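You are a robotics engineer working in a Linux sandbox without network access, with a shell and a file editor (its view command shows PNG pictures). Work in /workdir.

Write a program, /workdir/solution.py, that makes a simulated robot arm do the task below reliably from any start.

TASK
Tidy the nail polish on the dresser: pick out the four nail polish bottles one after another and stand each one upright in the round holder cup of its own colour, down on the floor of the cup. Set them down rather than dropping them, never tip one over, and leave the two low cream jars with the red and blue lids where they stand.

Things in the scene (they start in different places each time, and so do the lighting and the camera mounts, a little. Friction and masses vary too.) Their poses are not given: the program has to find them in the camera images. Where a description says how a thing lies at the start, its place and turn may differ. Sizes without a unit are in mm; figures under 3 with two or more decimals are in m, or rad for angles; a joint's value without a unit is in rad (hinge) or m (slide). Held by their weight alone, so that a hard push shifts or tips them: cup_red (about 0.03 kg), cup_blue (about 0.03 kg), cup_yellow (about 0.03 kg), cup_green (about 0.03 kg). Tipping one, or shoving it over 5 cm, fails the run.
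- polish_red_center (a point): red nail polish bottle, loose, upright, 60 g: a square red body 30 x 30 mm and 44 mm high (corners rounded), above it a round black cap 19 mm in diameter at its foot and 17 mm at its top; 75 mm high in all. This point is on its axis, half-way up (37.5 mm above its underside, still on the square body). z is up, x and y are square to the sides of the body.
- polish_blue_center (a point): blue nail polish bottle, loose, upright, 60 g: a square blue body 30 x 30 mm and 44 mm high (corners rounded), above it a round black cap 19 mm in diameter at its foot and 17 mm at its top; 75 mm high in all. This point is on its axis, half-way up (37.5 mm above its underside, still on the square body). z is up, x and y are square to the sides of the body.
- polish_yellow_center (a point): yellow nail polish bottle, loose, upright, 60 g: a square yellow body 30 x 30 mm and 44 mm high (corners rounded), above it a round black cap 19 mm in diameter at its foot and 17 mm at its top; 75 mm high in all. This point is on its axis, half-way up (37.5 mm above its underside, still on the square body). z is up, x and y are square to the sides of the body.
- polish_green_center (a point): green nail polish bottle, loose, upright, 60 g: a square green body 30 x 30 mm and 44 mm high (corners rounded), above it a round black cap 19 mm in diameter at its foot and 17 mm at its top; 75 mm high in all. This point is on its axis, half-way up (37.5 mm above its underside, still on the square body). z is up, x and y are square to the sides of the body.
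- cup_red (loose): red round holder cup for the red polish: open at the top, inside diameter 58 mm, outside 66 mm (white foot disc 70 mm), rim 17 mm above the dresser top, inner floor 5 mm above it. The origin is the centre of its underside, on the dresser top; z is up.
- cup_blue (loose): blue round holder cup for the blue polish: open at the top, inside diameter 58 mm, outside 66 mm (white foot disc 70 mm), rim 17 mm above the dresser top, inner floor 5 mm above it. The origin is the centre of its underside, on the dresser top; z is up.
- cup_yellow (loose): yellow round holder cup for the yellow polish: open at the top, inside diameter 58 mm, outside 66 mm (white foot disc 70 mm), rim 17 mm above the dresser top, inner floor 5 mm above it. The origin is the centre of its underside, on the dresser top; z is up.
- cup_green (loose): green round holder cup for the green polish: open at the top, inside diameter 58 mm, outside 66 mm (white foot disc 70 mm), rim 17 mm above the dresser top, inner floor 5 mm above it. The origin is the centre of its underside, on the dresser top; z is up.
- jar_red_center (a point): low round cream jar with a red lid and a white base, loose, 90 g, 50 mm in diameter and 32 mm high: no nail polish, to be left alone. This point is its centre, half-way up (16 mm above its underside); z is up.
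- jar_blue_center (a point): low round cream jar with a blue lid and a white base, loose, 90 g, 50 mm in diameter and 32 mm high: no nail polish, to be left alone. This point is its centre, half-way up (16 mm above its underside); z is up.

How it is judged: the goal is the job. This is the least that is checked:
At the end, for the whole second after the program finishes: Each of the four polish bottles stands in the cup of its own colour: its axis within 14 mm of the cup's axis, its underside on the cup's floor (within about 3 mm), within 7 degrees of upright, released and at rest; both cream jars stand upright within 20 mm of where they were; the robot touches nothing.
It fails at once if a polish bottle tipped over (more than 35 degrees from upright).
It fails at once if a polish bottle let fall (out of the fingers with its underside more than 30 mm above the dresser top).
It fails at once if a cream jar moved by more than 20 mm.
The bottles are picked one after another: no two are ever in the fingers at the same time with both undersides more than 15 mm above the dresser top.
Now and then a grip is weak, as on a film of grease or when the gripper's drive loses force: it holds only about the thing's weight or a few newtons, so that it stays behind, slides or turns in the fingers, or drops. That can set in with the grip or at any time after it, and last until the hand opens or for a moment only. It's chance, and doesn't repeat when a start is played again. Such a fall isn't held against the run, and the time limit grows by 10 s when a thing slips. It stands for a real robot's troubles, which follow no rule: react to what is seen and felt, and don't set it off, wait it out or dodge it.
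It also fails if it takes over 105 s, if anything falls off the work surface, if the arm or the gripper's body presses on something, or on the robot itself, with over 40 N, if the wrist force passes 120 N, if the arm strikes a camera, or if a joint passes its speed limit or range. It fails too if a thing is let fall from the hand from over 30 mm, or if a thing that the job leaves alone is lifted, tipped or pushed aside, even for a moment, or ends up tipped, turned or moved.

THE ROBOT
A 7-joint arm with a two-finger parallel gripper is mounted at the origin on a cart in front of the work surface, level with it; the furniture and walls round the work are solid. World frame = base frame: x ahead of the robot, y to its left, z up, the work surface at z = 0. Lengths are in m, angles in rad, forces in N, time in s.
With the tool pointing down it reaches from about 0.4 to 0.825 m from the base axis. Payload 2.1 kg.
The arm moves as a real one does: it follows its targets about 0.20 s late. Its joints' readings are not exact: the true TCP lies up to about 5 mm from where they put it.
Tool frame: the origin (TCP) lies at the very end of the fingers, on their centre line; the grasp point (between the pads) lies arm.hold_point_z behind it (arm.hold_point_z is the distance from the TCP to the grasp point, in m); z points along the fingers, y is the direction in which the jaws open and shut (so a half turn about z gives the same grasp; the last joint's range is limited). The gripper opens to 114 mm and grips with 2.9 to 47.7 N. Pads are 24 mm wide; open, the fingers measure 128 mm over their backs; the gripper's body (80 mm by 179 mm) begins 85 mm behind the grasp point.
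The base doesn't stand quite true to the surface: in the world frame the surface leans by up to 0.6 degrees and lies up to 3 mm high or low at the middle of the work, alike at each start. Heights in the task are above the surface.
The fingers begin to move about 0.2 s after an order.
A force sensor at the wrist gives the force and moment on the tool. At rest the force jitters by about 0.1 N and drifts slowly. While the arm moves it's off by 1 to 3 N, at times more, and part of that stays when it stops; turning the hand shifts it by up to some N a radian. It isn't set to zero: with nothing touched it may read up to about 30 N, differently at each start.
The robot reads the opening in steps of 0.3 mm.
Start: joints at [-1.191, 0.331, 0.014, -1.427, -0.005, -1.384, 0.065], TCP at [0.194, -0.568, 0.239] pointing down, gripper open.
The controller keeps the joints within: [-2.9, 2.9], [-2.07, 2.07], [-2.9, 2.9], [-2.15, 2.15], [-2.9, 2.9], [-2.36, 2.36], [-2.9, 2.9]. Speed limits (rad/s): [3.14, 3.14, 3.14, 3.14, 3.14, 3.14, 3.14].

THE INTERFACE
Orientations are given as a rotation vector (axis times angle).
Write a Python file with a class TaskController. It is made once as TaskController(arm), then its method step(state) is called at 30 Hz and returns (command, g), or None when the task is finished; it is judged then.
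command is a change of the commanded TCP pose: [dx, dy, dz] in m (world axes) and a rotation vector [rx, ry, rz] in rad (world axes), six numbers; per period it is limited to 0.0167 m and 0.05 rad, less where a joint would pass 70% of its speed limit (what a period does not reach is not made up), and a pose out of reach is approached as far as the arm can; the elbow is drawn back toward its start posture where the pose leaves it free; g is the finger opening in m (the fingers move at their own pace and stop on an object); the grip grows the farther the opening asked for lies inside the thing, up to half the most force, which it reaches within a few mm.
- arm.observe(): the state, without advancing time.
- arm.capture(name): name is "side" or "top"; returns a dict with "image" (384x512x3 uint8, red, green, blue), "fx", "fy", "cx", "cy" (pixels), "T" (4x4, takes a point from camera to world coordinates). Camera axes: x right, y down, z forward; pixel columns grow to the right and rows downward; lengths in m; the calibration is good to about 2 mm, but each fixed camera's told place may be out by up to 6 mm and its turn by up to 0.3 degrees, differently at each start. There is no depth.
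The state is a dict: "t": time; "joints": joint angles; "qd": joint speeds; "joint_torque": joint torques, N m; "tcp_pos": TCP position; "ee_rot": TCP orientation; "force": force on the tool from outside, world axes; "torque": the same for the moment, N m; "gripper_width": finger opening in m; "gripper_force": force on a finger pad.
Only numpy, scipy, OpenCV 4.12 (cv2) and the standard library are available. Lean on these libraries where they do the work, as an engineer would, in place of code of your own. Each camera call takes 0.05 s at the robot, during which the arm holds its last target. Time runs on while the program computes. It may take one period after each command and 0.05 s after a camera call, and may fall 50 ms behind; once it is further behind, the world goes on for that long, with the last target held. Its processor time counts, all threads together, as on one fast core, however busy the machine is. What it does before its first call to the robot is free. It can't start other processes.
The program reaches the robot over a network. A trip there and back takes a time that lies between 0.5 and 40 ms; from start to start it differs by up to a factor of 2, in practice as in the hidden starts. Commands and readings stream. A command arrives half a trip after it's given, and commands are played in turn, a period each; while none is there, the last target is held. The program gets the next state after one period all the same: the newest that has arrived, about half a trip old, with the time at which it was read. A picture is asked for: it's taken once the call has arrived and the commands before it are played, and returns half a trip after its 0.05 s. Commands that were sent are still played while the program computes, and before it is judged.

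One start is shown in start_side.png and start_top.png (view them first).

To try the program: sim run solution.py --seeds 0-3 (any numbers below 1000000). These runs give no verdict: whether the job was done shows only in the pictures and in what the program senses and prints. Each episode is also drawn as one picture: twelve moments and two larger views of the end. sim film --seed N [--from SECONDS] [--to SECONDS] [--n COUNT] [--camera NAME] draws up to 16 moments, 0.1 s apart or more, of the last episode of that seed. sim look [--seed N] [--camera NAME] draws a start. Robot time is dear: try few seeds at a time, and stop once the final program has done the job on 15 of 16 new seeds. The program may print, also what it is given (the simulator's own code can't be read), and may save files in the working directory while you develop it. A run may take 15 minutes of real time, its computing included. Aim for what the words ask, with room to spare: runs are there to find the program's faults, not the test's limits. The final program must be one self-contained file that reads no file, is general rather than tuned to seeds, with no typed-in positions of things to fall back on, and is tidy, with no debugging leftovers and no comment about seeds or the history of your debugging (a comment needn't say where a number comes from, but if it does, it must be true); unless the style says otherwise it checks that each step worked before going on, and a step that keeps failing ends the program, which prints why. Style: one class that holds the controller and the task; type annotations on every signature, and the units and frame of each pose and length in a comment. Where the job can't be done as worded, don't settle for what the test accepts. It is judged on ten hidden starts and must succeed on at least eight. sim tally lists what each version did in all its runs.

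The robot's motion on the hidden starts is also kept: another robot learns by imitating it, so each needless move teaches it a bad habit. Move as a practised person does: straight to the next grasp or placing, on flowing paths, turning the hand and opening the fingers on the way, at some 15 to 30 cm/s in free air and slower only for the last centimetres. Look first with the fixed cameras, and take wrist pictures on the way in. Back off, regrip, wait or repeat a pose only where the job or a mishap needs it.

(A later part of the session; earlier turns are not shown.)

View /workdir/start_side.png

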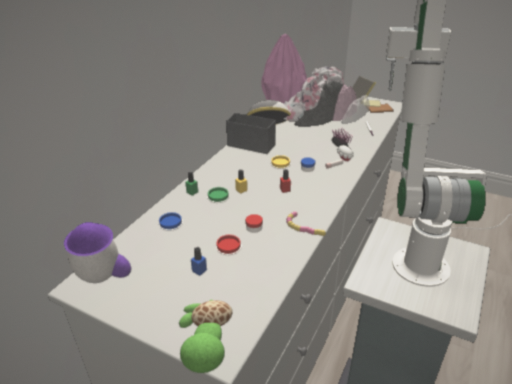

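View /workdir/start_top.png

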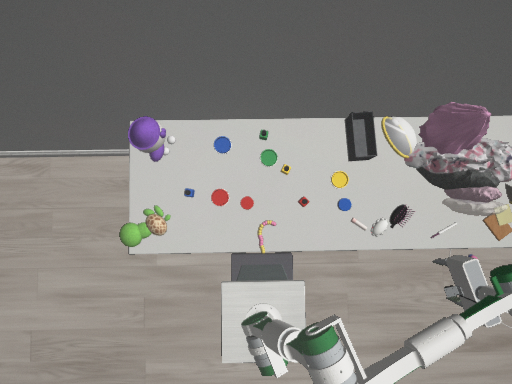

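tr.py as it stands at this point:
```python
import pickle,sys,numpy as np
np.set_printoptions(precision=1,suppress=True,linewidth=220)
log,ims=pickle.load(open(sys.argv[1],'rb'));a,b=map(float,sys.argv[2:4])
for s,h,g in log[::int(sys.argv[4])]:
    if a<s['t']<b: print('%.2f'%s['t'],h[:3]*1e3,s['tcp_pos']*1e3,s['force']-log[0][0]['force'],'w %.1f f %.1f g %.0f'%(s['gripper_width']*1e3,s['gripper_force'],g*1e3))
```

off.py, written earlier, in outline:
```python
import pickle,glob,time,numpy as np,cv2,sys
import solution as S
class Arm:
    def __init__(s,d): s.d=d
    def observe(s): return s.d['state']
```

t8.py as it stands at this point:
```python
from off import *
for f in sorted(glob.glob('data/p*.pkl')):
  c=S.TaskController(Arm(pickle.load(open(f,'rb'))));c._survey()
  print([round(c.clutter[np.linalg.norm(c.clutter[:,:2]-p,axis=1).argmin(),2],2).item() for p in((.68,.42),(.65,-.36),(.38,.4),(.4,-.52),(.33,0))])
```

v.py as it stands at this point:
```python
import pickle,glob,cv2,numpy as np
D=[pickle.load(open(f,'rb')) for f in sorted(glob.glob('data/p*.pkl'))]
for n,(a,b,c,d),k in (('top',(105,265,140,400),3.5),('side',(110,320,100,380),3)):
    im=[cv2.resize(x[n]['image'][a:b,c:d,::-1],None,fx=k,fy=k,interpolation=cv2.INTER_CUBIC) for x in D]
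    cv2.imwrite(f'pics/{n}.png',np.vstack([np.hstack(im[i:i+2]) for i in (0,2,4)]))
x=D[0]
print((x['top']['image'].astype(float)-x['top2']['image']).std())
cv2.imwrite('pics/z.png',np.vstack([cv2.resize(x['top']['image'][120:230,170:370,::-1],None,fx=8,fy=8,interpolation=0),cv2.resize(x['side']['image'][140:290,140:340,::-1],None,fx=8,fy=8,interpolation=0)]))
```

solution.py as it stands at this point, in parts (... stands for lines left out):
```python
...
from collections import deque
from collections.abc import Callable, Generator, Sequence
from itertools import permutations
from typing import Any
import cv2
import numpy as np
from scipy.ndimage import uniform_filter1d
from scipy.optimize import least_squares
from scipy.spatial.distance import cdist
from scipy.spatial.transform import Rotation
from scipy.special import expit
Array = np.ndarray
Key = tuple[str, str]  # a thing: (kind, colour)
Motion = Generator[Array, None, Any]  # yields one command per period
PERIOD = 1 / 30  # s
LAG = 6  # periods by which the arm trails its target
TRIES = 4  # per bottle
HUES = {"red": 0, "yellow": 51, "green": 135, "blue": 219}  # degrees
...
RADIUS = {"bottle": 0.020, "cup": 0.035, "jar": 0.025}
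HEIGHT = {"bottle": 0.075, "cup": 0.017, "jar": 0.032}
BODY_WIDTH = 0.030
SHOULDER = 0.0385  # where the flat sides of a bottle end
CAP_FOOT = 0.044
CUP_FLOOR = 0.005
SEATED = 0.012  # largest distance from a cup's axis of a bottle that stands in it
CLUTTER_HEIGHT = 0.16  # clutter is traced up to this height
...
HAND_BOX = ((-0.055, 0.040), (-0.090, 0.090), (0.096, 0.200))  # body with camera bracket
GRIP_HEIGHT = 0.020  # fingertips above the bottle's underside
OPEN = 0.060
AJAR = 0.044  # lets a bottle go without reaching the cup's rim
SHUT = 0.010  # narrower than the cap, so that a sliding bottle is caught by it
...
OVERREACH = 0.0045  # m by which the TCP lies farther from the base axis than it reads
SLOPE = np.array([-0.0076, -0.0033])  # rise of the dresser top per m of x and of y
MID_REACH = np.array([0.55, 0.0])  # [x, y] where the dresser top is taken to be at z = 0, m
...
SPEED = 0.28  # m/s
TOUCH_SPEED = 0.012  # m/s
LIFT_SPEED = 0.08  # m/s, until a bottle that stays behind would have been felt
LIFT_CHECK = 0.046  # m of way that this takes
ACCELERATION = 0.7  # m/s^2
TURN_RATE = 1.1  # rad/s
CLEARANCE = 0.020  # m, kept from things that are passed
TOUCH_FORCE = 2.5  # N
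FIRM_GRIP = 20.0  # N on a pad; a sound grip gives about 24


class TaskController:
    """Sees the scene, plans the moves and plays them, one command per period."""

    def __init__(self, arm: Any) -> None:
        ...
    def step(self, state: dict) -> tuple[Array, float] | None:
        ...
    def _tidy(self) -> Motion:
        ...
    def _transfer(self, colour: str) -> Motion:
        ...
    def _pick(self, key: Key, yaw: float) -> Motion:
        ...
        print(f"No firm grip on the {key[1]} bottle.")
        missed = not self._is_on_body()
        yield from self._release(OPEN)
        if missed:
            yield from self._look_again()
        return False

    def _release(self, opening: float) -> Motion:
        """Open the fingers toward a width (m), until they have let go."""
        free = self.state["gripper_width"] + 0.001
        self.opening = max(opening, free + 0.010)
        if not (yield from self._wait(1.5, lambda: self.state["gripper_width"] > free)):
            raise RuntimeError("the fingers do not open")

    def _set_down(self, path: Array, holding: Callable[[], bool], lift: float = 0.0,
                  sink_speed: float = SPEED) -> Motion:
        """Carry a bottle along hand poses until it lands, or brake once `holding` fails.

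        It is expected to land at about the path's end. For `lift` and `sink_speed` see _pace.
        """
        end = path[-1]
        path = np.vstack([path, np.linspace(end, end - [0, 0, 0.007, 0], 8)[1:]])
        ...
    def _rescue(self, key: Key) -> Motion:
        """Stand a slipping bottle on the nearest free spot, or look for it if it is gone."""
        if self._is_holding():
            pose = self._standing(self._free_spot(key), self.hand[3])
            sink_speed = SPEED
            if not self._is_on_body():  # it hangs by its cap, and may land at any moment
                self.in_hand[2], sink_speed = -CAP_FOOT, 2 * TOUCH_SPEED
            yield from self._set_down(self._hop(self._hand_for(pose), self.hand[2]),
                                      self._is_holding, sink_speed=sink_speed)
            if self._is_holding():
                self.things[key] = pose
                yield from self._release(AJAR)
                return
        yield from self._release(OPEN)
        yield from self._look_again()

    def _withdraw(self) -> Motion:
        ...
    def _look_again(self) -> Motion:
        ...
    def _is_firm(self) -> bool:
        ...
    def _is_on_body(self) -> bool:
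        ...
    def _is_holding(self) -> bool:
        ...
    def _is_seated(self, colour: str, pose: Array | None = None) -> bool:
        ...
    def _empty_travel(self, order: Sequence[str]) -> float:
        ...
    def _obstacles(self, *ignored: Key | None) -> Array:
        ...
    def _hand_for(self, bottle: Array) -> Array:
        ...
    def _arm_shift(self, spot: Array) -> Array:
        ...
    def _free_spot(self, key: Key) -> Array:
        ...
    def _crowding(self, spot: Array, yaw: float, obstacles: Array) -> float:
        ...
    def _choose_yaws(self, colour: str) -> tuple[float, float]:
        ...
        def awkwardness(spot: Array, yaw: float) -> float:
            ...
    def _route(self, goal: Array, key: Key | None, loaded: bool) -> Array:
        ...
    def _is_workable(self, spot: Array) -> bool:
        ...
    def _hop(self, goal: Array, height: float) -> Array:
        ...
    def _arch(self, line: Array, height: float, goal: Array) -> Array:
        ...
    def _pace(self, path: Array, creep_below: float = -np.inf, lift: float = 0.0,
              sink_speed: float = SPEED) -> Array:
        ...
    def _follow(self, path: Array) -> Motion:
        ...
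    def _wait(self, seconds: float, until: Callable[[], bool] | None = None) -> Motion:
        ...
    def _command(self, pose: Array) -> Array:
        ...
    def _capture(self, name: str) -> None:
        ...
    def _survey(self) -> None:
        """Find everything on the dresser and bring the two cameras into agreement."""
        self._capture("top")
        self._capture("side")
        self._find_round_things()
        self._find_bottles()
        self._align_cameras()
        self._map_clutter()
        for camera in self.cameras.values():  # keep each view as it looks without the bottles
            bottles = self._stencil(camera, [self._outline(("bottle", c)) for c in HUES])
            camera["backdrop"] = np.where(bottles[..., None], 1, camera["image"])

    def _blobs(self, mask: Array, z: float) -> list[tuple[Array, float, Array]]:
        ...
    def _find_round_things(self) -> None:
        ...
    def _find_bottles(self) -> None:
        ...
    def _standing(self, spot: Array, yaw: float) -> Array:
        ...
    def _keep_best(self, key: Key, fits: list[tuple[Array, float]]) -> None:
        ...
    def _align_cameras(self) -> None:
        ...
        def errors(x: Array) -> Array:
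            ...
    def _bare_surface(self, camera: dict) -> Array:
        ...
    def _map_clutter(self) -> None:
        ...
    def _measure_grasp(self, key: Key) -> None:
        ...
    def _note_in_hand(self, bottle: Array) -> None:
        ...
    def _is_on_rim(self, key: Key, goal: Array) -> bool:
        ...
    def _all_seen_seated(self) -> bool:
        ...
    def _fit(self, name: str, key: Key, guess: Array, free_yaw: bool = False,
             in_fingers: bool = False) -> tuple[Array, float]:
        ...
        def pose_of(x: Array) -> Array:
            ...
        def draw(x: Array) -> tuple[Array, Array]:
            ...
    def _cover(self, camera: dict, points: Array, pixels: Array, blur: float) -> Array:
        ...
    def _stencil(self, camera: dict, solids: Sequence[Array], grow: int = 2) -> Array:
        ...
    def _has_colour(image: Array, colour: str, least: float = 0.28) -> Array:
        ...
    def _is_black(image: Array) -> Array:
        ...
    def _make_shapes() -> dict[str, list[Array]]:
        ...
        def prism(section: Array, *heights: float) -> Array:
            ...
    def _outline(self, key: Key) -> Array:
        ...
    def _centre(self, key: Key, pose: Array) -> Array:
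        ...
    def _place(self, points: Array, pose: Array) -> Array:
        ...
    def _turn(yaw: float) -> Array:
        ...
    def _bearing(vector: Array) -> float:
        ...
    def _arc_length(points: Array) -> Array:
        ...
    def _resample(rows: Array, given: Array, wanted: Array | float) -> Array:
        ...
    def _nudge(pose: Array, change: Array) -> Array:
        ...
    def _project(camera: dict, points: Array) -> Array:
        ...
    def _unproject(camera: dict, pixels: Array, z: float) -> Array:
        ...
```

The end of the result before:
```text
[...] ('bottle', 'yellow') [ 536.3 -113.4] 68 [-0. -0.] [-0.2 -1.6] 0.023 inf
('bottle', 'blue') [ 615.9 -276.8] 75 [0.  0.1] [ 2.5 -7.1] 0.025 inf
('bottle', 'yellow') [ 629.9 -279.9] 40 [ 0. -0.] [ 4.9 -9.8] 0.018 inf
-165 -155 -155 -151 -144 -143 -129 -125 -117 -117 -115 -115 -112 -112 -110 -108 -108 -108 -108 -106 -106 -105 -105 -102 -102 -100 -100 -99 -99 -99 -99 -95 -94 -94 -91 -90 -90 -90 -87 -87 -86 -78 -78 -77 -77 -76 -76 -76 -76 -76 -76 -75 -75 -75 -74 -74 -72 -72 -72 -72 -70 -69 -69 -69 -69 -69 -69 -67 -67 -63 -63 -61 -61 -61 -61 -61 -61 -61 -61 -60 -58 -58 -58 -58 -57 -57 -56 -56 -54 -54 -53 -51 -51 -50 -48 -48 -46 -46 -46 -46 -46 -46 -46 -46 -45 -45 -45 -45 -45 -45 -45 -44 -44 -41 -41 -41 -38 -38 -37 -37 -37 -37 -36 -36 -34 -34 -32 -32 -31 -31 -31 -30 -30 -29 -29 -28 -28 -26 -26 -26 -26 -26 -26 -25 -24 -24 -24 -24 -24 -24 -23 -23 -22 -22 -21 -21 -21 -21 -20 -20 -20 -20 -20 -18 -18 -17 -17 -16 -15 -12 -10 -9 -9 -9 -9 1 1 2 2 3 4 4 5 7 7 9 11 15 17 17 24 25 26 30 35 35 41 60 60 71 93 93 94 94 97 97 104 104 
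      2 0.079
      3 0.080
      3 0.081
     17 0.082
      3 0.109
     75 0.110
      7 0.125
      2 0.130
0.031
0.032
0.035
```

```bash
cd /workdir; cat > inj_tail.py <<'E'

_Dbg=TaskController
class TaskController(_Dbg):
    def __init__(s,arm):
        super().__init__(arm);s.done=[];s.mode=None
    def _measure_grasp(s,key):
        super()._measure_grasp(key)
        if key not in s.done:
            s.mode=['weak','stay','rim','drop'][len(s.done)];s.done.append(key);s.t0=s.state['t'];s.z0=s.hand[2];print('INJECT',s.mode);s.cnt=0
            if s.mode=='rim':
                a=s.things[key][0]*1e4;s.in_hand[:2]+=.015*np.array([np.cos(a),np.sin(a)]);print('   ',s.in_hand*1e3)
    def _is_on_rim(s,k,g):
        r=super()._is_on_rim(k,g);print('   rim',r,s.hand[2]*1e3,s.in_hand*1e3);return r
    def step(s,st):
        st=dict(st);dt=st['t']-s.t0 if s.mode else 0
        if s.mode=='weak' and dt>.9: st['gripper_force']=10.
        if s.mode=='stay' and st['gripper_width']>.029: st['gripper_force']=24.
        r=super().step(st)
        if r is None: return r
        c,g=r
        if g!=SHUT: s.mode=None
        if s.mode=='stay': g=.031 if s.hand[2]<s.z0+.02 and not s.cnt else .0195; s.cnt+=g<.03
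        if s.mode=='drop' and s.hand[2]>s.z0+.024: s.cnt+=1;g=.034 if s.cnt<5 else g
        return c,g
E
cat solution.py dbg_tail.py inj_tail.py > inj.py; sim run inj.py --seeds 20-22
```

```text
seed 20: stopped at 41.33 s: the program stopped with an error, or used up its computing time (41.33 s, 0.65 s of it while the program computed)
  peaks (forces smoothed over 0.04 s; joint_speed as a share of its limit): {'wrist_N': 30.51, 'joint_speed': 0.34}
  printed:
    Traceback (most recent call last):
      File "/workdir/inj.py", line 816, in step
        r=super().step(st)
      File "/workdir/inj.py", line 780, in step
        r=super().step(st);s.log.append((st,s.hand.copy(),s.opening))
      File "/workdir/inj.py", line 99, in step
        command = next(self.script, None)
      File "/workdir/inj.py", line 793, in _tidy
        yield from s._follow(s._route(s.home,None,loaded=False),empty=True)
                   ~~~~~~~~~^^^^^^^^^^^^^^^^^^^^^^^^^^^^^^^^^^^^^^^^^^^^^^^
    TypeError: TaskController._follow() got an unexpected keyword argument 'empty'
    data/r1799188643806033929.pkl
    5.3 yellow [488.2 266. ] yaw -61 shift [1.6 0.9] off [-1.5 -0.8] err [ 0.   1.8 -0.9]
    INJECT weak
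    The grip on the yellow bottle gives way.
      8.1 release z 19.6 w 30.0 f 10.0
    8.9 yellow [489.8 266.9] yaw -61 shift [0.6 0.3] off [-1.8 -1. ] err [ 1.2  1.5 -0.4]
      13.1 release z 26.2 w 30.0 f 23.8
    16.6 red [574.7 183.1] yaw -48 shift [-1.6 -1.5] off [-2.6  1.6] err [ 0.5 -0.5 -0.5]
    INJECT stay
    The grip on the red bottle gives way.
      18.7 release z 41.0 w 19.5 f 3.3
    20.0 red [573.1 181.7] yaw -48 shift [-1.1 -1. ] off [-3.   2.8] err [-0.  -0.5 -0. ]
      23.4 release z 25.6 w 30.0 f 23.8
    26.5 green [504.  110.2] yaw -76 shift [-0.4 -0.1] off [-2.7  2.4] err [-0.7 -1.2 -0.6]
    INJECT rim
        [-12.3   7.7 -20. ]
       rim True 38.279496484514176 [  5.9   0.1 -19.9]
    The green bottle met the cup's rim.
      30.3 release z 26.7 w 30.0 f 23.8
    33.3 blue [427.7 164.5] yaw -76 shift [-0.3 -0.1] off [-2.5  2.2] err [-0.7  0.2  0.5]
    INJECT drop
    The grip on the blue bottle gives way.
      34.5 release z 60.5 w 16.7 f 24.0
    35.9 blue [427.4 164.4] yaw -76 shift [-0.8 -0.2] off [-2.2  1.8] err [-1.1 -0.2  0.6]
      39.9 release z 29.0 w 30.0 f 23.8
    Done: each bottle is seen standing in its cup.
seed 21: stopped at 43.45 s: the program stopped with an error, or used up its computing time (43.45 s, 1.06 s of it while the program computed)
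  peaks (forces smoothed over 0.04 s; joint_speed as a share of its limit): {'wrist_N': 17.16, 'joint_speed': 0.23}
  printed:
    Traceback (most recent call last):
      File "/workdir/inj.py", line 816, in step
        r=super().step(st)
      File "/workdir/inj.py", line 780, in step
        r=super().step(st);s.log.append((st,s.hand.copy(),s.opening))
      File "/workdir/inj.py", line 99, in step
        command = next(self.script, None)
      File "/workdir/inj.py", line 793, in _tidy
        yield from s._follow(s._route(s.home,None,loaded=False),empty=True)
                   ~~~~~~~~~^^^^^^^^^^^^^^^^^^^^^^^^^^^^^^^^^^^^^^^^^^^^^^^
    TypeError: TaskController._follow() got an unexpected keyword argument 'empty'
    data/r1799188643781873540.pkl
    3.6 yellow [ 424.  -265.2] yaw -32 shift [-0.7 -1.1] off [0.6 1. ] err [-2.4 -0.5 -0.2]
    INJECT weak
    The grip on the yellow bottle gives way.
      6.1 release z 22.4 w 30.0 f 10.0
    6.9 yellow [ 419.7 -198.7] yaw -32 shift [-0.1 -0.1] off [0.7 1.1] err [-1.6 -0.7 -0.2]
      9.2 release z 27.2 w 30.0 f 23.8
    11.8 blue [ 543.9 -249.6] yaw -37 shift [0.9 1.2] off [-0.3  1.1] err [-1.3 -0.4  0.3]
    INJECT stay
    The grip on the blue bottle gives way.
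      14.0 release z 42.6 w 19.5 f 2.8
    No firm grip on the blue bottle.
      15.8 release z 20.9 w 33.6 f 22.2
    22.7 blue [ 531.6 -239.4] yaw -11 shift [-0.3 -1.4] off [-1.8  2.4] err [-1.2 -1.1 -0.1]
    The grip on the blue bottle gives way.
      26.4 release z 16.9 w 30.0 f 11.6
    29.4 green [632.7 220.6] yaw 35 shift [-0.3  0.5] off [-1.4  2.1] err [-1.1 -3.8 -0.4]
    INJECT rim
        [-12.5   8.  -20. ]
       rim True 37.36351022621827 [  3.6   2.2 -20.3]
    The green bottle met the cup's rim.
      33.4 release z 25.8 w 30.0 f 23.8
    36.8 red [362.  286.6] yaw 104 shift [-0.1 -0. ] off [-1.3  2.1] err [-0.6 -2.7 -0.7]
    INJECT drop
    The grip on the red bottle gives way.
      38.0 release z 59.8 w 16.7 f 24.2
    39.4 red [361.9 286.6] yaw 104 shift [0.7 0.2] off [-1.6  2.1] err [-0.1 -1.8  0.1]
      42.1 release z 26.4 w 30.0 f 23.6
    Done: each bottle is seen standing in its cup.
seed 22: stopped at 40.23 s: the program stopped with an error, or used up its computing time (40.23 s, 0.48 s of it while the program computed)
  peaks (forces smoothed over 0.04 s; joint_speed as a share of its limit): {'wrist_N': 13.3, 'joint_speed': 0.36}
  printed:
    Traceback (most recent call last):
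      File "/workdir/inj.py", line 816, in step
        r=super().step(st)
      File "/workdir/inj.py", line 780, in step
        r=super().step(st);s.log.append((st,s.hand.copy(),s.opening))
      File "/workdir/inj.py", line 99, in step
        command = next(self.script, None)
      File "/workdir/inj.py", line 793, in _tidy
        yield from s._follow(s._route(s.home,None,loaded=False),empty=True)
                   ~~~~~~~~~^^^^^^^^^^^^^^^^^^^^^^^^^^^^^^^^^^^^^^^^^^^^^^^
    TypeError: TaskController._follow() got an unexpected keyword argument 'empty'
    data/r1799188643820993819.pkl
    4.4 yellow [ 682.2 -170.6] yaw -94 shift [-1.5  0.1] off [ 1.4 -0.1] err [ 0.8 -2.5 -0.2]
    INJECT weak
    The grip on the yellow bottle gives way.
      6.9 release z 20.5 w 30.0 f 10.0
    7.8 yellow [ 646.2 -151.3] yaw -94 shift [-0.8  0.1] off [ 1.8 -0.1] err [-0.  -1.6 -0.7]
      10.7 release z 25.8 w 30.0 f 23.8
    13.1 blue [569.1  84. ] yaw -72 shift [-0.9 -0.3] off [2.  1.2] err [-0.2  0.2  0.6]
    INJECT stay
    The grip on the blue bottle gives way.
      15.3 release z 41.4 w 19.5 f 2.7
    16.6 blue [568.2  83.7] yaw -72 shift [-0.7 -0.2] off [2.1 1.8] err [-0.1  0.2  0.7]
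      19.1 release z 26.8 w 30.0 f 23.5
    22.2 red [619.6 167.6] yaw 2 shift [ 0.  -0.8] off [2.1 2.4] err [-0.6 -0.2 -0.4]
    INJECT rim
        [  7.2  13.  -20. ]
       rim True 38.53784989508089 [  2.7  -2.2 -20.2]
    The red bottle met the cup's rim.
      26.7 release z 27.0 w 30.0 f 23.8
    29.9 green [647.2  42.7] yaw 4 shift [ 0.1 -1.7] off [2.  3.2] err [-0.4 -1.5 -0. ]
    INJECT drop
    The grip on the green bottle gives way.
      32.1 release z 40.8 w 18.3 f 10.6
    33.4 green [647.3  41. ] yaw 4 shift [-0.   0.2] off [2.  3.1] err [-0.3 -0.6  0.4]
    The grip on the green bottle gives way.
      34.4 release z 12.1 w 30.0 f 16.3
    35.4 green [647.3  41.2] yaw 4 shift [-0.   0.4] off [2.  3.1] err [-0.9 -0.3 -0.7]
      38.8 release z 27.0 w 30.0 f 23.9
    Done: each bottle is seen standing in its cup.
seed 20 drawn, picture: /workdir/pics/film_42_20.png
seed 21 drawn, picture: /workdir/pics/film_42_21.png
seed 22 drawn, picture: /workdir/pics/film_42_22.png
3 run
```

```bash
cd /workdir; sed -i 's/,empty=True//' dbg_tail.py; python3 tr.py data/r1799188643781873540.pkl 11.8 14.5 2;python3 tr.py data/r1799188643781873540.pkl 37.1 38.4 2; sim film --seed 21 --from 12 --to 16 --n 12 --camera side; sim tally | tail -2
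cat > t9.py <<'E'
from off import *
out=[]
for f in sorted(glob.glob('data/p*.pkl')):
  d=pickle.load(open(f,'rb'));c=S.TaskController(Arm(d));c._survey()
  for k,p in c.things.items():
    if k[0]=='bottle' and not np.isfinite(c._fit('side',k,p)[1]):
      u,v=c._project(c.cameras['side'],p[None,:3]+[0,0,.03])[0].astype(int);out.append(cv2.resize(d['side']['image'][v-25:v+25,u-25:u+25,::-1],None,fx=6,fy=6))
cv2.imwrite('pics/z.png',np.hstack(out))
E
OMP_NUM_THREADS=1 python3 t9.py; cp $(ls -t pics/film* | head -1) pics/last.png
```

View /workdir/pics/last.png

View /workdir/pics/z.png

```text
11.83 [ 540.4 -246.6   21.6] [ 539.1 -247.    21.1] [-0.9  0.9  3. ] w 30.0 f 23.9 g 10
11.97 [ 540.4 -246.6   24.6] [ 539.1 -247.    21.1] [-1.5  1.3  6.1] w 30.0 f 24.0 g 10
12.03 [ 540.4 -246.6   29.6] [ 539.1 -247.    21.1] [-1.9  1.6  6.6] w 30.0 f 24.0 g 10
12.10 [ 540.4 -246.6   35. ] [ 539.1 -247.    21.1] [-0.4  0.6  3.1] w 30.0 f 24.0 g 10
12.17 [ 540.4 -246.6   40.3] [ 538.9 -246.8   21.8] [-0.5  0.4 -0.5] w 30.6 f 24.0 g 10
12.23 [ 540.4 -246.6   45.6] [ 538.1 -246.4   24.7] [-0.4  0.7  0.3] w 30.9 f 24.0 g 10
12.30 [ 540.4 -246.6   51. ] [ 536.4 -245.7   29.5] [-0.   0.2 -0.5] w 30.9 f 24.0 g 10
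12.37 [ 540.8 -246.    56.2] [ 536.  -245.5   35.3] [-0.6  0.4 -0.3] w 30.9 f 24.0 g 10
12.43 [ 542.1 -243.8   60.7] [ 537.2 -246.1   41.4] [ 0.3 -0.5  0. ] w 30.0 f 24.0 g 10
12.50 [ 542.6 -243.1   61.4] [ 538.  -246.3   47.4] [-1.1 -0.3  0.3] w 23.9 f 0.0 g 10
12.57 [ 541.8 -244.3   61.4] [ 538.9 -246.    52.8] [0.3 0.7 0.3] w 20.6 f 0.0 g 10
12.63 [ 541.  -245.6   60.7] [ 539.6 -245.8   56.7] [-1.5  0.1 -0.2] w 19.7 f 0.0 g 10
12.70 [ 540.7 -246.2   59.3] [ 539.9 -245.4   58.8] [-0.8  0.8 -0.2] w 19.5 f 0.0 g 10
12.77 [ 540.6 -246.4   57.7] [ 539.9 -245.2   59.6] [-0.1  0.7  0.4] w 19.5 f 0.0 g 10
12.83 [ 540.5 -246.6   56.1] [ 539.9 -245.2   59.6] [-0.3  0.5 -0.1] w 19.5 f 0.0 g 10
12.90 [ 540.4 -246.6   54.5] [ 540.  -245.6   59.6] [-0.5  0.3 -0.1] w 19.5 f 0.0 g 10
12.97 [ 540.4 -246.6   52.9] [ 540.8 -246.3   59.6] [-0.7  0.3 -0. ] w 19.5 f 0.0 g 10
13.03 [ 540.4 -246.6   51.3] [ 541.7 -247.    59.5] [-0.1  0.4  0.2] w 19.5 f 0.0 g 10
13.10 [ 540.4 -246.6   49.9] [ 541.7 -247.2   58.3] [-0.3  0.5  0. ] w 19.5 f 0.0 g 10
13.17 [ 540.4 -246.6   48.7] [ 541.1 -247.1   56.1] [-0.4  0.8  0.2] w 19.5 f 0.0 g 10
13.23 [ 540.4 -246.6   47.8] [ 540.6 -247.    53.8] [-0.5  0.1  0.5] w 19.5 f 0.0 g 10
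13.30 [ 540.4 -246.6   47. ] [ 540.1 -246.9   51.8] [-0.4  0.4  0.2] w 19.5 f 0.0 g 10
13.37 [ 540.4 -246.6   46.2] [ 539.8 -246.9   50.1] [ 0.1  0.7 -0.5] w 19.5 f 0.0 g 10
13.43 [ 540.4 -246.6   45.4] [ 539.6 -246.9   48.7] [-0.1  0.7 -0.1] w 19.5 f 0.0 g 10
13.50 [ 540.4 -246.6   44.6] [ 539.4 -246.9   47.5] [-0.1  0.2 -0.3] w 19.5 f 0.0 g 10
13.57 [ 540.4 -246.6   43.8] [ 539.3 -246.9   46.5] [ 0.  -0.   0.3] w 19.5 f 0.0 g 10
13.63 [ 540.4 -246.6   43. ] [ 539.3 -246.9   45.6] [-0.   0.2  0.2] w 19.5 f 0.0 g 10
13.70 [ 540.4 -246.6   42.2] [ 539.2 -246.9   44.7] [-0.2  0.   0. ] w 19.5 f 0.0 g 10
13.77 [ 540.4 -246.6   41.4] [ 539.2 -246.9   43.9] [-0.1  0.4  0.1] w 19.5 f 0.0 g 10
13.83 [ 540.4 -246.6   40.6] [ 539.2 -246.9   43. ] [-0.4  0.1  0.1] w 19.5 f 0.0 g 10
13.90 [ 540.4 -246.6   39.8] [ 539.2 -246.8   42.2] [-0.   0.2  0. ] w 19.5 f 0.0 g 10
13.97 [ 540.4 -246.6   39. ] [ 539.2 -246.9   41.6] [-0.1  0.9  3. ] w 19.5 f 1.3 g 10
14.03 [ 540.4 -246.6   42.6] [ 539.2 -246.9   41.6] [-1.1  1.1  5.7] w 19.5 f 2.8 g 44
14.10 [ 540.4 -246.6   42.6] [ 539.2 -246.9   41.5] [-1.7  1.   7. ] w 19.5 f 3.3 g 44
14.17 [ 540.4 -246.6   42.6] [ 539.2 -246.9   41.5] [-1.6  1.2  7. ] w 19.5 f 3.4 g 44
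14.23 [ 540.4 -246.6   42.6] [ 539.2 -246.9   41.5] [-1.1  1.   7. ] w 19.5 f 3.3 g 44
14.30 [ 540.4 -246.6   42. ] [ 539.8 -246.5   41.5] [-0.7  1.   5.4] w 23.1 f 2.5 g 60
14.37 [ 540.4 -246.4   38.9] [ 540.5 -245.6   41.4] [0.4 1.2 3.4] w 30.9 f 1.9 g 60
14.43 [ 540.4 -246.1   32.8] [ 541.7 -245.6   41.3] [-0.1  0.4  2.6] w 39.5 f 1.5 g 60
37.16 [357.1 285.9  42.6] [355.6 282.4  23.5] [-1.4 -1.4 -0.2] w 30.0 f 23.7 g 10
37.23 [357.1 285.9  47.9] [356.1 282.7  28.2] [-2.2 -0.4 -0.5] w 30.0 f 23.7 g 10
37.29 [357.2 285.8  53.2] [356.5 283.1  33.5] [-2.  -1.1 -1. ] w 30.0 f 23.7 g 10
37.36 [357.9 284.4  58.2] [356.7 283.4  39. ] [-1.4 -1.  -1.5] w 30.0 f 23.7 g 10
37.42 [359.  282.4  61.1] [357.  283.5  44.6] [-1.6 -1.4 -0.6] w 31.1 f 0.0 g 10
37.49 [358.7 283.   61.1] [357.6 283.4  50.2] [-1.7 -1.2 -0.3] w 33.4 f 0.0 g 10
37.56 [357.9 284.4  60.8] [358.4 282.4  54.8] [-1.7 -1.3 -0. ] w 32.8 f 0.0 g 10
37.62 [357.4 285.3  59.7] [358.8 281.6  57.6] [-1.5 -1.5  0.1] w 26.7 f 0.0 g 10
37.69 [357.3 285.6  58.1] [358.9 281.4  58.9] [-1.2 -0.7  0.1] w 18.3 f 0.2 g 10
37.76 [357.2 285.8  56.5] [358.4 281.6  59.1] [-1.6 -1.1 -0.6] w 16.7 f 23.8 g 10
37.83 [357.1 285.9  55. ] [357.8 282.2  59.2] [-1.9 -1.2 -0.5] w 16.7 f 23.8 g 10
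37.89 [357.1 285.9  53.4] [357.7 283.   58.9] [-1.1 -1.8  2.1] w 16.7 f 23.9 g 10
37.96 [357.1 285.9  59.8] [358.1 283.4  58.8] [-2.5 -2.4  9.7] w 16.7 f 24.1 g 10
picture: /workdir/pics/part_0_21.png
version 5, inj.py: 3 runs, on seeds 20-22; peak wrist force 30 N, highest fall 14 mm, largest shift of a thing to be left alone 0 mm
The program as it stands hasn't run.
```

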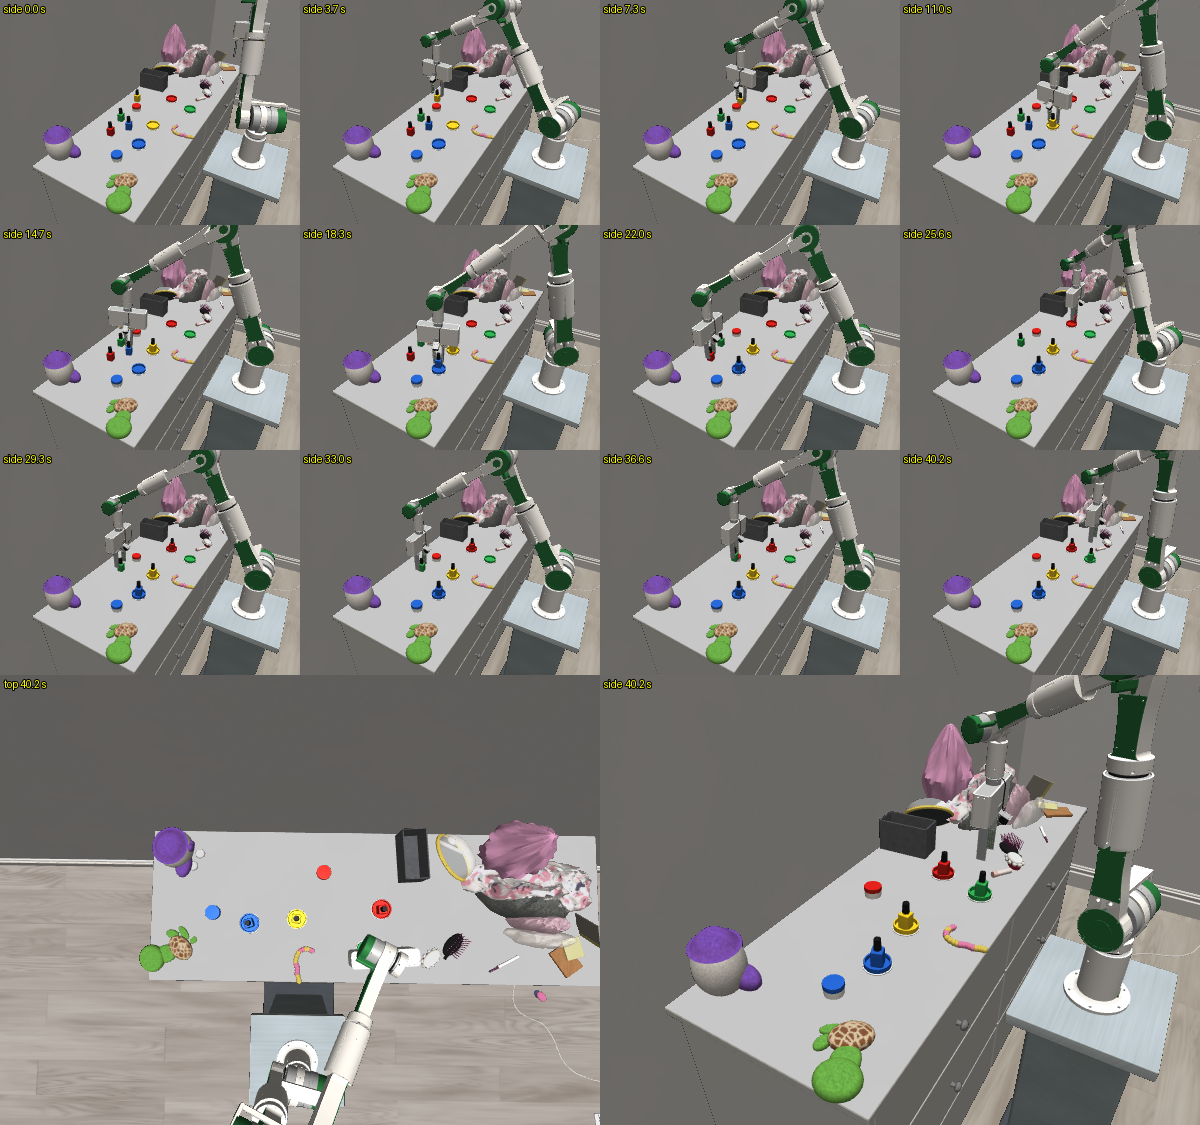

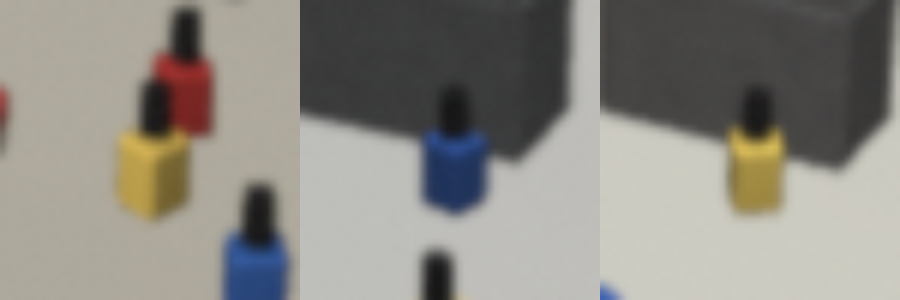

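```bash
cd /workdir; cat > e5.py <<'E'
exec(open('ed.py').read())
R("FIRM_GRIP = 20.0  # N on a pad; a sound grip gives about 24","FIRM_GRIP = 8.0  # N on a pad, the least with which a bottle is carried on")
M('_release','''
    def _release(self, opening: float) -> Motion:
        """Open the fingers toward a width (m), until they are clear of the bottle's body."""
        free = self.state["gripper_width"] + 0.001
        if not self._is_on_body():
            free = max(free, BODY_WIDTH + 0.008)
        self.opening = max(opening, free + 0.005)
        if not (yield from self._wait(1.5, lambda: self.state["gripper_width"] > free)):
            raise RuntimeError("the fingers do not open")
''')
R("-CAP_FOOT, 2 * TOUCH_SPEED","-CAP_FOOT - 0.005, 2 * TOUCH_SPEED")
R('''            camera["backdrop"] = np.where(bottles[..., None], 1, camera["image"])''','''            raw = np.rint(camera["image"] * camera["white"]).astype(np.uint8)
            filled = cv2.inpaint(raw, bottles.astype(np.uint8), 2, cv2.INPAINT_NS)
            camera["backdrop"] = filled / camera["white"]''')
W()
E
python3 e5.py
sed -i "s/\['weak','stay','rim','drop'\]/['stay','stay','late','fall']/; s/        return c,g/        if s.mode=='late' and (s.cnt or dt>1.2 and s.hand[2]<.05) or s.mode=='fall' and dt>.9: s.cnt+=1;g=.04 if s.cnt<7 else g\n        return c,g/" inj_tail.py
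cat solution.py dbg_tail.py inj_tail.py > inj.py; sim run inj.py --seeds 21-22; cat solution.py | sed -n 1,330p
```

```text
seed 21: ran (50.1 s, 0.71 s of it while the program computed)
  peaks (forces smoothed over 0.04 s; joint_speed as a share of its limit): {'wrist_N': 12.43, 'joint_speed': 0.44}
  printed:
    data/r1799212644180307959.pkl
    3.6 yellow [ 424.  -265.2] yaw -32 shift [-0.7 -1.1] off [0.6 1. ] err [-2.4 -0.5 -0.2]
    INJECT stay
    The grip on the yellow bottle gives way.
      5.8 release z 43.8 w 19.5 f 0.0
    7.2 yellow [ 423.3 -266.3] yaw -32 shift [0.1 0.1] off [0.6 0.9] err [-1.1 -0.6  0.5]
      9.7 release z 27.8 w 30.0 f 23.8
    12.3 blue [ 543.9 -249.6] yaw -37 shift [0.7 0.9] off [-0.1  1. ] err [-1.3 -0.3  0.3]
    INJECT stay
    The grip on the blue bottle gives way.
      14.5 release z 42.9 w 19.5 f 0.0
    16.0 blue [ 544.5 -248.7] yaw -37 shift [0.5 0.7] off [-0.6  1. ] err [-0.9 -0.2  0.3]
    The grip on the blue bottle gives way.
      19.4 release z 16.9 w 30.0 f 3.0
    22.7 green [632.6 220.3] yaw 35 shift [ 0.1 -0.1] off [-0.7  1.1] err [-1.3 -2.9 -0.8]
    INJECT late
    The grip on the green bottle gives way.
      27.2 release z 47.2 w 29.7 f 23.7
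    30.5 red [362.3 286.1] yaw 104 shift [0.3 0.1] off [-0.8  1.2] err [-0.6 -2.8 -0.8]
    INJECT fall
    The grip on the red bottle gives way.
      32.2 release z 69.1 w 10.6 f 0.0
    41.5 red [398.9 223.3] yaw -73 shift [2.1 0.7] off [-1.5  1.4] err [ 0.2  1.  -0.8]
      43.9 release z 25.5 w 30.0 f 23.8
    Done: each bottle is seen standing in its cup.
      END 45.2 red [0.8 0.4] 0.017  END 45.2 yellow [0.6 2.3] 0.020  END 45.2 green [3.8 4.4] 0.034  END 45.2 blue [2.1 1.2] 0.020
seed 22: ran (36.14 s, 0.68 s of it while the program computed)
  peaks (forces smoothed over 0.04 s; joint_speed as a share of its limit): {'wrist_N': 10.96, 'joint_speed': 0.36}
  printed:
    data/r1799212644181982277.pkl
    4.4 yellow [ 682.2 -170.6] yaw -94 shift [-1.5  0.1] off [ 1.3 -0.1] err [ 0.8 -2.5 -0.2]
    INJECT stay
    The grip on the yellow bottle gives way.
      6.6 release z 41.6 w 19.5 f 0.0
    8.0 yellow [ 680.7 -170.5] yaw -94 shift [-0.4  0. ] off [ 1.5 -0.1] err [ 0.5 -1.3  0.1]
      11.0 release z 26.6 w 30.0 f 23.9
    13.5 blue [569.1  84. ] yaw -72 shift [-1.2 -0.4] off [1.9 1.6] err [-0.1  0.2  0.6]
    INJECT stay
    The grip on the blue bottle gives way.
      15.7 release z 41.6 w 19.5 f 0.0
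    17.1 blue [567.9  83.6] yaw -72 shift [-0.6 -0.2] off [2.  2.2] err [-0.2  0.1  0.6]
      19.6 release z 26.6 w 30.6 f 23.2
    22.7 red [619.6 167.6] yaw 2 shift [ 0.  -0.5] off [1.9 2.6] err [-0.6 -0.2 -0.4]
    INJECT late
    The grip on the red bottle gives way.
      26.0 release z 40.0 w 30.0 f 23.7
    29.2 green [647.2  42.7] yaw 4 shift [ 0.1 -1.6] off [1.8 3.4] err [-0.6 -1.9 -0.5]
    INJECT fall
    The grip on the green bottle gives way.
      30.8 release z 65.6 w 11.4 f 0.0
    Stopped: the green bottle is not seen standing upright.
seed 21 drawn, picture: /workdir/pics/film_44_21.png
seed 22 drawn, picture: /workdir/pics/film_44_22.png
2 run
"""Stand four nail polish bottles in the holder cups of their own colours.

Lengths are in m, angles in rad, forces in N and times in s. Positions are in the world
(base) frame unless a comment says otherwise. Two kinds of pose are used:

  thing pose  [x, y, z, yaw]: centre of the underside as the cameras see it, with z above
              the dresser top, and the turn about the vertical
  hand pose   [x, y, z, yaw]: the TCP as the arm reads it, pointing down, and the turn about
              the vertical; the jaws move along the turned y axis

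Things are found by fitting their known shapes to the pictures of both fixed cameras. A
bottle is carried by the displacement seen from bottle to cup, so that the error common
to both cancels, and is set down by feel.
"""
from collections import deque
from collections.abc import Callable, Generator, Sequence
from itertools import permutations
from typing import Any

import cv2
import numpy as np
from scipy.ndimage import uniform_filter1d
from scipy.optimize import least_squares
from scipy.spatial.distance import cdist
from scipy.spatial.transform import Rotation
from scipy.special import expit

Array = np.ndarray
Key = tuple[str, str]  # a thing: (kind, colour)
Motion = Generator[Array, None, Any]  # yields one command per period

PERIOD = 1 / 30  # s
LAG = 6  # periods by which the arm trails its target
TRIES = 4  # per bottle
HUES = {"red": 0, "yellow": 51, "green": 135, "blue": 219}  # degrees

# Things: m, heights above the dresser top.
RADIUS = {"bottle": 0.020, "cup": 0.035, "jar": 0.025}
HEIGHT = {"bottle": 0.075, "cup": 0.017, "jar": 0.032}
BODY_WIDTH = 0.030
SHOULDER = 0.0385  # where the flat sides of a bottle end
CAP_FOOT = 0.044
CUP_FLOOR = 0.005
SEATED = 0.012  # largest distance from a cup's axis of a bottle that stands in it
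CLUTTER_HEIGHT = 0.16  # clutter is traced up to this height

# Hand: m, in the frame of the hand pose (origin at the TCP, z toward the wrist).
HAND_BOX = ((-0.055, 0.040), (-0.090, 0.090), (0.096, 0.200))  # body with camera bracket
GRIP_HEIGHT = 0.020  # fingertips above the bottle's underside
OPEN = 0.060
AJAR = 0.044  # lets a bottle go without reaching the cup's rim
SHUT = 0.010  # narrower than the cap, so that a sliding bottle is caught by it

# Calibration of the arm's readings, measured in trial runs.
OVERREACH = 0.0045  # m by which the TCP lies farther from the base axis than it reads
SLOPE = np.array([-0.0076, -0.0033])  # rise of the dresser top per m of x and of y
MID_REACH = np.array([0.55, 0.0])  # [x, y] where the dresser top is taken to be at z = 0, m

# Motion.
SPEED = 0.28  # m/s
TOUCH_SPEED = 0.012  # m/s
LIFT_SPEED = 0.08  # m/s, until a bottle that stays behind would have been felt
LIFT_CHECK = 0.046  # m of way that this takes
ACCELERATION = 0.7  # m/s^2
TURN_RATE = 1.1  # rad/s
CLEARANCE = 0.020  # m, kept from things that are passed
TOUCH_FORCE = 2.5  # N
FIRM_GRIP = 8.0  # N on a pad, the least with which a bottle is carried on


class TaskController:
    """Sees the scene, plans the moves and plays them, one command per period."""

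    def __init__(self, arm: Any) -> None:
        self.arm = arm
        self.shapes = self._make_shapes()
        self.state = arm.observe()
        self.target = np.array(self.state["tcp_pos"])  # commanded TCP position, m
        self.target_turn = Rotation.from_rotvec(self.state["ee_rot"])
        x_axis = self.target_turn.apply([1, 0, 0])
        self.hand = np.r_[self.target, self._bearing(x_axis)]  # commanded hand pose
        self.home = self.hand.copy()  # hand pose that leaves both cameras a clear view
        self.opening = OPEN  # commanded, m
        self.trail = deque([self.target], maxlen=LAG + 1)  # latest targets, m
        self.lifts = deque(maxlen=15)  # latest upward forces on the tool, N
        self.cameras: dict[str, dict] = {}
        self.things: dict[Key, Array] = {}  # thing poses, as the cameras see them
        self.clutter = np.zeros((0, 3))  # points [x, y, height] of everything else, m
        self.dresser = np.zeros((0, 2), np.float32)  # outline [x, y] of its top, m
        self.offset = np.zeros(2)  # correction [x, y] to what the cameras see, learnt at grasps, m
        self.offset_weight = np.eye(2) / 0.005**2  # its inverse covariance, 1/m^2
        self.in_hand = np.zeros(3)  # the held bottle's underside in the hand's frame, m
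        self.script = self._tidy()

    def step(self, state: dict) -> tuple[Array, float] | None:
        self.state = state
        self.lifts.append(state["force"][2])
        try:
            command = next(self.script, None)
        except RuntimeError as reason:
            print(f"Stopped: {reason}.")
            return None
        return None if command is None else (command, self.opening)

    # ---------------------------------------------------------------- the task

    def _tidy(self) -> Motion:
        self._survey()
        tries = dict.fromkeys(HUES, 0)
        while waiting := [colour for colour in HUES if not self._is_seated(colour)]:
            colour = min(permutations(waiting), key=self._empty_travel)[0]
            while not self._is_seated(colour):
                if tries[colour] == TRIES:
                    yield from self._withdraw()
                    raise RuntimeError(f"the {colour} bottle is not in its cup after {TRIES} tries")
                tries[colour] += 1
                yield from self._transfer(colour)
            if all(map(self._is_seated, HUES)):
                yield from self._withdraw()
                if not self._all_seen_seated():
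                    yield from self._look_again()
        print("Done: each bottle is seen standing in its cup.")

    def _transfer(self, colour: str) -> Motion:
        """Try once to bring a bottle to its cup; afterwards its pose is known either way."""
        key = ("bottle", colour)
        pick_yaw, place_yaw = self._choose_yaws(colour)
        if not (yield from self._pick(key, pick_yaw)):
            return
        goal = self._standing(self.things["cup", colour][:2], place_yaw)
        place = self._hand_for(goal)
        yield from self._set_down(self._route(place, key, loaded=True), self._is_firm, LIFT_CHECK)
        early = self.hand[2] - place[2] > (HEIGHT["cup"] - CUP_FLOOR) / 2
        if self._is_firm() and early and self._is_on_rim(key, goal):
            print(f"The {colour} bottle met the cup's rim.")
            hop = self._hop(self._hand_for(goal), self.hand[2] + 0.010)
            yield from self._set_down(hop, self._is_firm)
        if self._is_firm():
            self.things[key] = goal
            yield from self._release(AJAR)
        else:
            print(f"The grip on the {colour} bottle gives way.")
            yield from self._rescue(key)

    def _pick(self, key: Key, yaw: float) -> Motion:
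        """Reach for a bottle and grip its body; returns whether the grip is firm."""
        self.in_hand = np.array([0, 0, -GRIP_HEIGHT])
        grasp = self._hand_for(np.r_[self.things[key][:3], yaw])
        yield from self._follow(self._route(grasp, key, loaded=False))
        self.opening = SHUT
        yield from self._wait(1.0, self._is_firm)
        yield from self._wait(0.1)  # the bottle settles between the pads
        if self._is_firm():
            self._measure_grasp(key)
            return True
        print(f"No firm grip on the {key[1]} bottle.")
        missed = not self._is_on_body()
        yield from self._release(OPEN)
        if missed:
            yield from self._look_again()
        return False

    def _release(self, opening: float) -> Motion:
        """Open the fingers toward a width (m), until they are clear of the bottle's body."""
        free = self.state["gripper_width"] + 0.001
        if not self._is_on_body():
            free = max(free, BODY_WIDTH + 0.008)
        self.opening = max(opening, free + 0.005)
        if not (yield from self._wait(1.5, lambda: self.state["gripper_width"] > free)):
            raise RuntimeError("the fingers do not open")

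    def _set_down(self, path: Array, holding: Callable[[], bool], lift: float = 0.0,
                  sink_speed: float = SPEED) -> Motion:
        """Carry a bottle along hand poses until it lands, or brake once `holding` fails.

        It is expected to land at about the path's end. For `lift` and `sink_speed` see _pace.
        """
        end = path[-1]
        path = np.vstack([path, np.linspace(end, end - [0, 0, 0.007, 0], 8)[1:]])
        poses = self._pace(path, end[2] + 0.003, lift, sink_speed)
        index, rate = 0.0, 1.0
        while rate > 0 and index < len(poses) - 1:
            tcp, lifts = self.state["tcp_pos"], list(self.lifts)
            if (np.linalg.norm(tcp[:2] - end[:2]) < 0.006
                    and min(lifts[-2:]) - np.median(lifts) > TOUCH_FORCE):
                yield self._command(np.r_[end[:2], tcp[2] + 0.001, end[3]])  # stop pressing
                break
            if rate < 1 or not holding():
                stride = np.linalg.norm((poses[int(index) + 1] - poses[int(index)])[:3])
                rate = max(0.0, rate - 2 * ACCELERATION * PERIOD**2 / (stride + 1e-6))
            index += rate
            yield self._command(self._resample(poses, np.arange(len(poses)), index))

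    def _rescue(self, key: Key) -> Motion:
        """Stand a slipping bottle on the nearest free spot, or look for it if it is gone."""
        if self._is_holding():
            pose = self._standing(self._free_spot(key), self.hand[3])
            sink_speed = SPEED
            if not self._is_on_body():  # it hangs by its cap, and may land at any moment
                self.in_hand[2], sink_speed = -CAP_FOOT - 0.005, 2 * TOUCH_SPEED
            yield from self._set_down(self._hop(self._hand_for(pose), self.hand[2]),
                                      self._is_holding, sink_speed=sink_speed)
            if self._is_holding():
                self.things[key] = pose
                yield from self._release(AJAR)
                return
        yield from self._release(OPEN)
        yield from self._look_again()

    def _withdraw(self) -> Motion:
        """Raise the fingers clear of the bottles."""
        above = np.r_[self.hand[:2], max(self.hand[2], HEIGHT["bottle"] + 0.06), self.hand[3]]
        yield from self._follow(np.linspace(self.hand, above, 60))
        yield from self._wait(LAG * PERIOD)

    def _look_again(self) -> Motion:
        """Clear the top camera's view and find the cups and bottles anew."""
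        yield from self._follow(self._route(self.home, None, loaded=False))
        yield from self._wait(LAG * PERIOD)
        self._capture("top")
        self._find_bottles()
        for colour in HUES:
            pose, misfit = self._fit("top", ("cup", colour), self.things["cup", colour])
            if np.isfinite(misfit):
                self.things["cup", colour] = pose

    def _is_firm(self) -> bool:
        return self._is_on_body() and self.state["gripper_force"] > FIRM_GRIP

    def _is_on_body(self) -> bool:
        return abs(self.state["gripper_width"] - BODY_WIDTH) < 0.0025

    def _is_holding(self) -> bool:
        return self.state["gripper_width"] > SHUT + 0.004

    def _is_seated(self, colour: str, pose: Array | None = None) -> bool:
        """Whether a bottle stands in its cup, by the thing pose given or else the known one."""
        pose = self.things["bottle", colour] if pose is None else pose
        return np.linalg.norm((pose - self.things["cup", colour])[:2]) < SEATED

    # ---------------------------------------------------------------- planning

    def _empty_travel(self, order: Sequence[str]) -> float:
        """Way (m) that the empty hand covers when the bottles are taken in this order."""
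        starts = [self.hand] + [self.things["cup", colour] for colour in order]
        return sum(np.linalg.norm((self.things["bottle", colour] - start)[:2])
                   for colour, start in zip(order, starts))

    def _obstacles(self, *ignored: Key | None) -> Array:
        """Upright cylinders [x, y, radius, height] (m) round the things and the clutter."""
        rows = [[*pose[:2], RADIUS[key[0]], pose[2] + HEIGHT[key[0]]]
                for key, pose in self.things.items() if key not in ignored]
        return np.vstack([rows, np.insert(self.clutter, 2, 0.003, axis=1)])

    def _hand_for(self, bottle: Array) -> Array:
        """The hand pose that brings the held bottle to a thing pose."""
        return np.r_[self._place(-self.in_hand, bottle) + self._arm_shift(bottle[:2]), bottle[3]]

    def _arm_shift(self, spot: Array) -> Array:
        """What to add (m) to a point seen near a spot [x, y] to get the arm's reading there."""
        outward = spot / np.linalg.norm(spot)
        return np.r_[self.offset - OVERREACH * outward, SLOPE @ (spot - MID_REACH)]

    def _free_spot(self, key: Key) -> Array:
        """The spot [x, y] (m) nearest the held bottle where it can stand: bare top or its cup."""
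        here = (self._place(self.in_hand, self.hand) - self._arm_shift(self.hand[:2]))[:2]
        obstacles = self._obstacles(key)
        obstacles = obstacles[np.linalg.norm(obstacles[:, :2] - here, axis=1) < 0.2]
        spots = here + np.mgrid[-0.1:0.1:21j, -0.1:0.1:21j].reshape(2, -1).T
        gaps = (cdist(spots, obstacles[:, :2]) - obstacles[:, 2]).min(1, initial=1)
        free = filter(self._is_workable, spots[gaps > RADIUS["bottle"] + CLEARANCE])
        # Each spot with the extra way (m) that it is worth.
        options = [(self.things["cup", key[1]][:2], 0.06 if self._is_on_body() else 0.01),
                   (self.things[key][:2], 0.025), *((spot, 0.0) for spot in free)]
        return min(options, key=lambda option: np.linalg.norm(option[0] - here) - option[1])[0]

    def _crowding(self, spot: Array, yaw: float, obstacles: Array) -> float:
        """By how much (m) a hand that grips at a spot [x, y] falls short of its clearance."""
        local = (obstacles[:, :2] - spot) @ self._turn(yaw)[:2, :2]
        fingers = ((-0.012, 0.012), (-OPEN / 2 - 0.007, OPEN / 2 + 0.007), (0.0, 0.090))
        shortfall = 0.0
        for box, wanted in ((np.array(HAND_BOX), CLEARANCE), (np.array(fingers), CLEARANCE / 2)):
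            gaps = np.linalg.norm(local - local.clip(box[:2, 0], box[:2, 1]), axis=1)
            tall = obstacles[:, 3] > GRIP_HEIGHT + box[2, 0] - wanted / 2
            shortfall += np.max(wanted - (gaps - obstacles[:, 2])[tall], initial=0)
        return shortfall

    def _choose_yaws(self, colour: str) -> tuple[float, float]:
        """Hand yaws to pick and to place: clear of things, in view, with little turning."""
        bottle, cup = self.things["bottle", colour], self.things["cup", colour]
        obstacles = self._obstacles(("bottle", colour), ("cup", colour))
        obstacles = obstacles[cdist([bottle[:2], cup[:2]], obstacles[:, :2]).min(0) < 0.15]
        sight = self._bearing(bottle[:2] - self.cameras["side"]["T"][:2, 3])

        def awkwardness(spot: Array, yaw: float) -> float:
            if abs(yaw - self._bearing(spot)) > 2.5:  # too near the last joint's limit
                return np.inf
            return (self._crowding(spot[:2], yaw, obstacles) / 0.006) ** 2

        options = []
        for pick in bottle[3] % (np.pi / 2) + np.pi / 2 * np.arange(-2, 2):
            cost = (awkwardness(bottle, pick) + 0.4 * (pick - self.hand[3]) ** 2
                    + 2 * np.sin(pick - sight) ** 4)
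            options += [(cost + awkwardness(cup, pick + turn) + 2 * abs(turn), pick, pick + turn)
                        for turn in np.linspace(-np.pi / 2, np.pi / 2, 13)]
        return min(options)[1:]

    def _route(self, goal: Array, key: Key | None, loaded: bool) -> Array:
        """Hand poses up, across and down to a goal, past or over what is in the way."""
        start = self.hand
        chord = (goal - start)[:2]
        length = np.linalg.norm(chord)
        if length < 0.008 and abs(goal[3] - start[3]) < 0.1 and not loaded:
            return np.linspace(start, goal, 60)
        obstacles = self._obstacles(key)
        margin = CLEARANCE + 0.010 + GRIP_HEIGHT * loaded
        lowest = margin + (HEIGHT["cup"] + 0.003 if loaded else CUP_FLOOR + HEIGHT["bottle"])
        reach = obstacles[:, 2] + CLEARANCE + (BODY_WIDTH if loaded else OPEN) / 2 + 0.007
        reach = np.minimum(reach, cdist([start[:2], goal[:2]], obstacles[:, :2]).min(0) - 0.002)
        share = np.linspace(0, 1, 50)[:, None]
        sideways = np.array([-chord[1], chord[0]]) / max(length, 1e-6)
        options = []
        for bow in np.linspace(-1, 1, 13) * min(0.06, length / 4):
            line = start[:2] + share * chord + 4 * share * (1 - share) * bow * sideways
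            if bow and not self._is_workable(line[len(line) // 2]):
                continue
            near = cdist(line, obstacles[:, :2]).min(0) < reach
            height = np.max(obstacles[near, 3] + margin, initial=lowest)
            options.append((self._arc_length(line)[-1] + height, height, line))
        _, height, line = min(options, key=lambda option: option[0])
```

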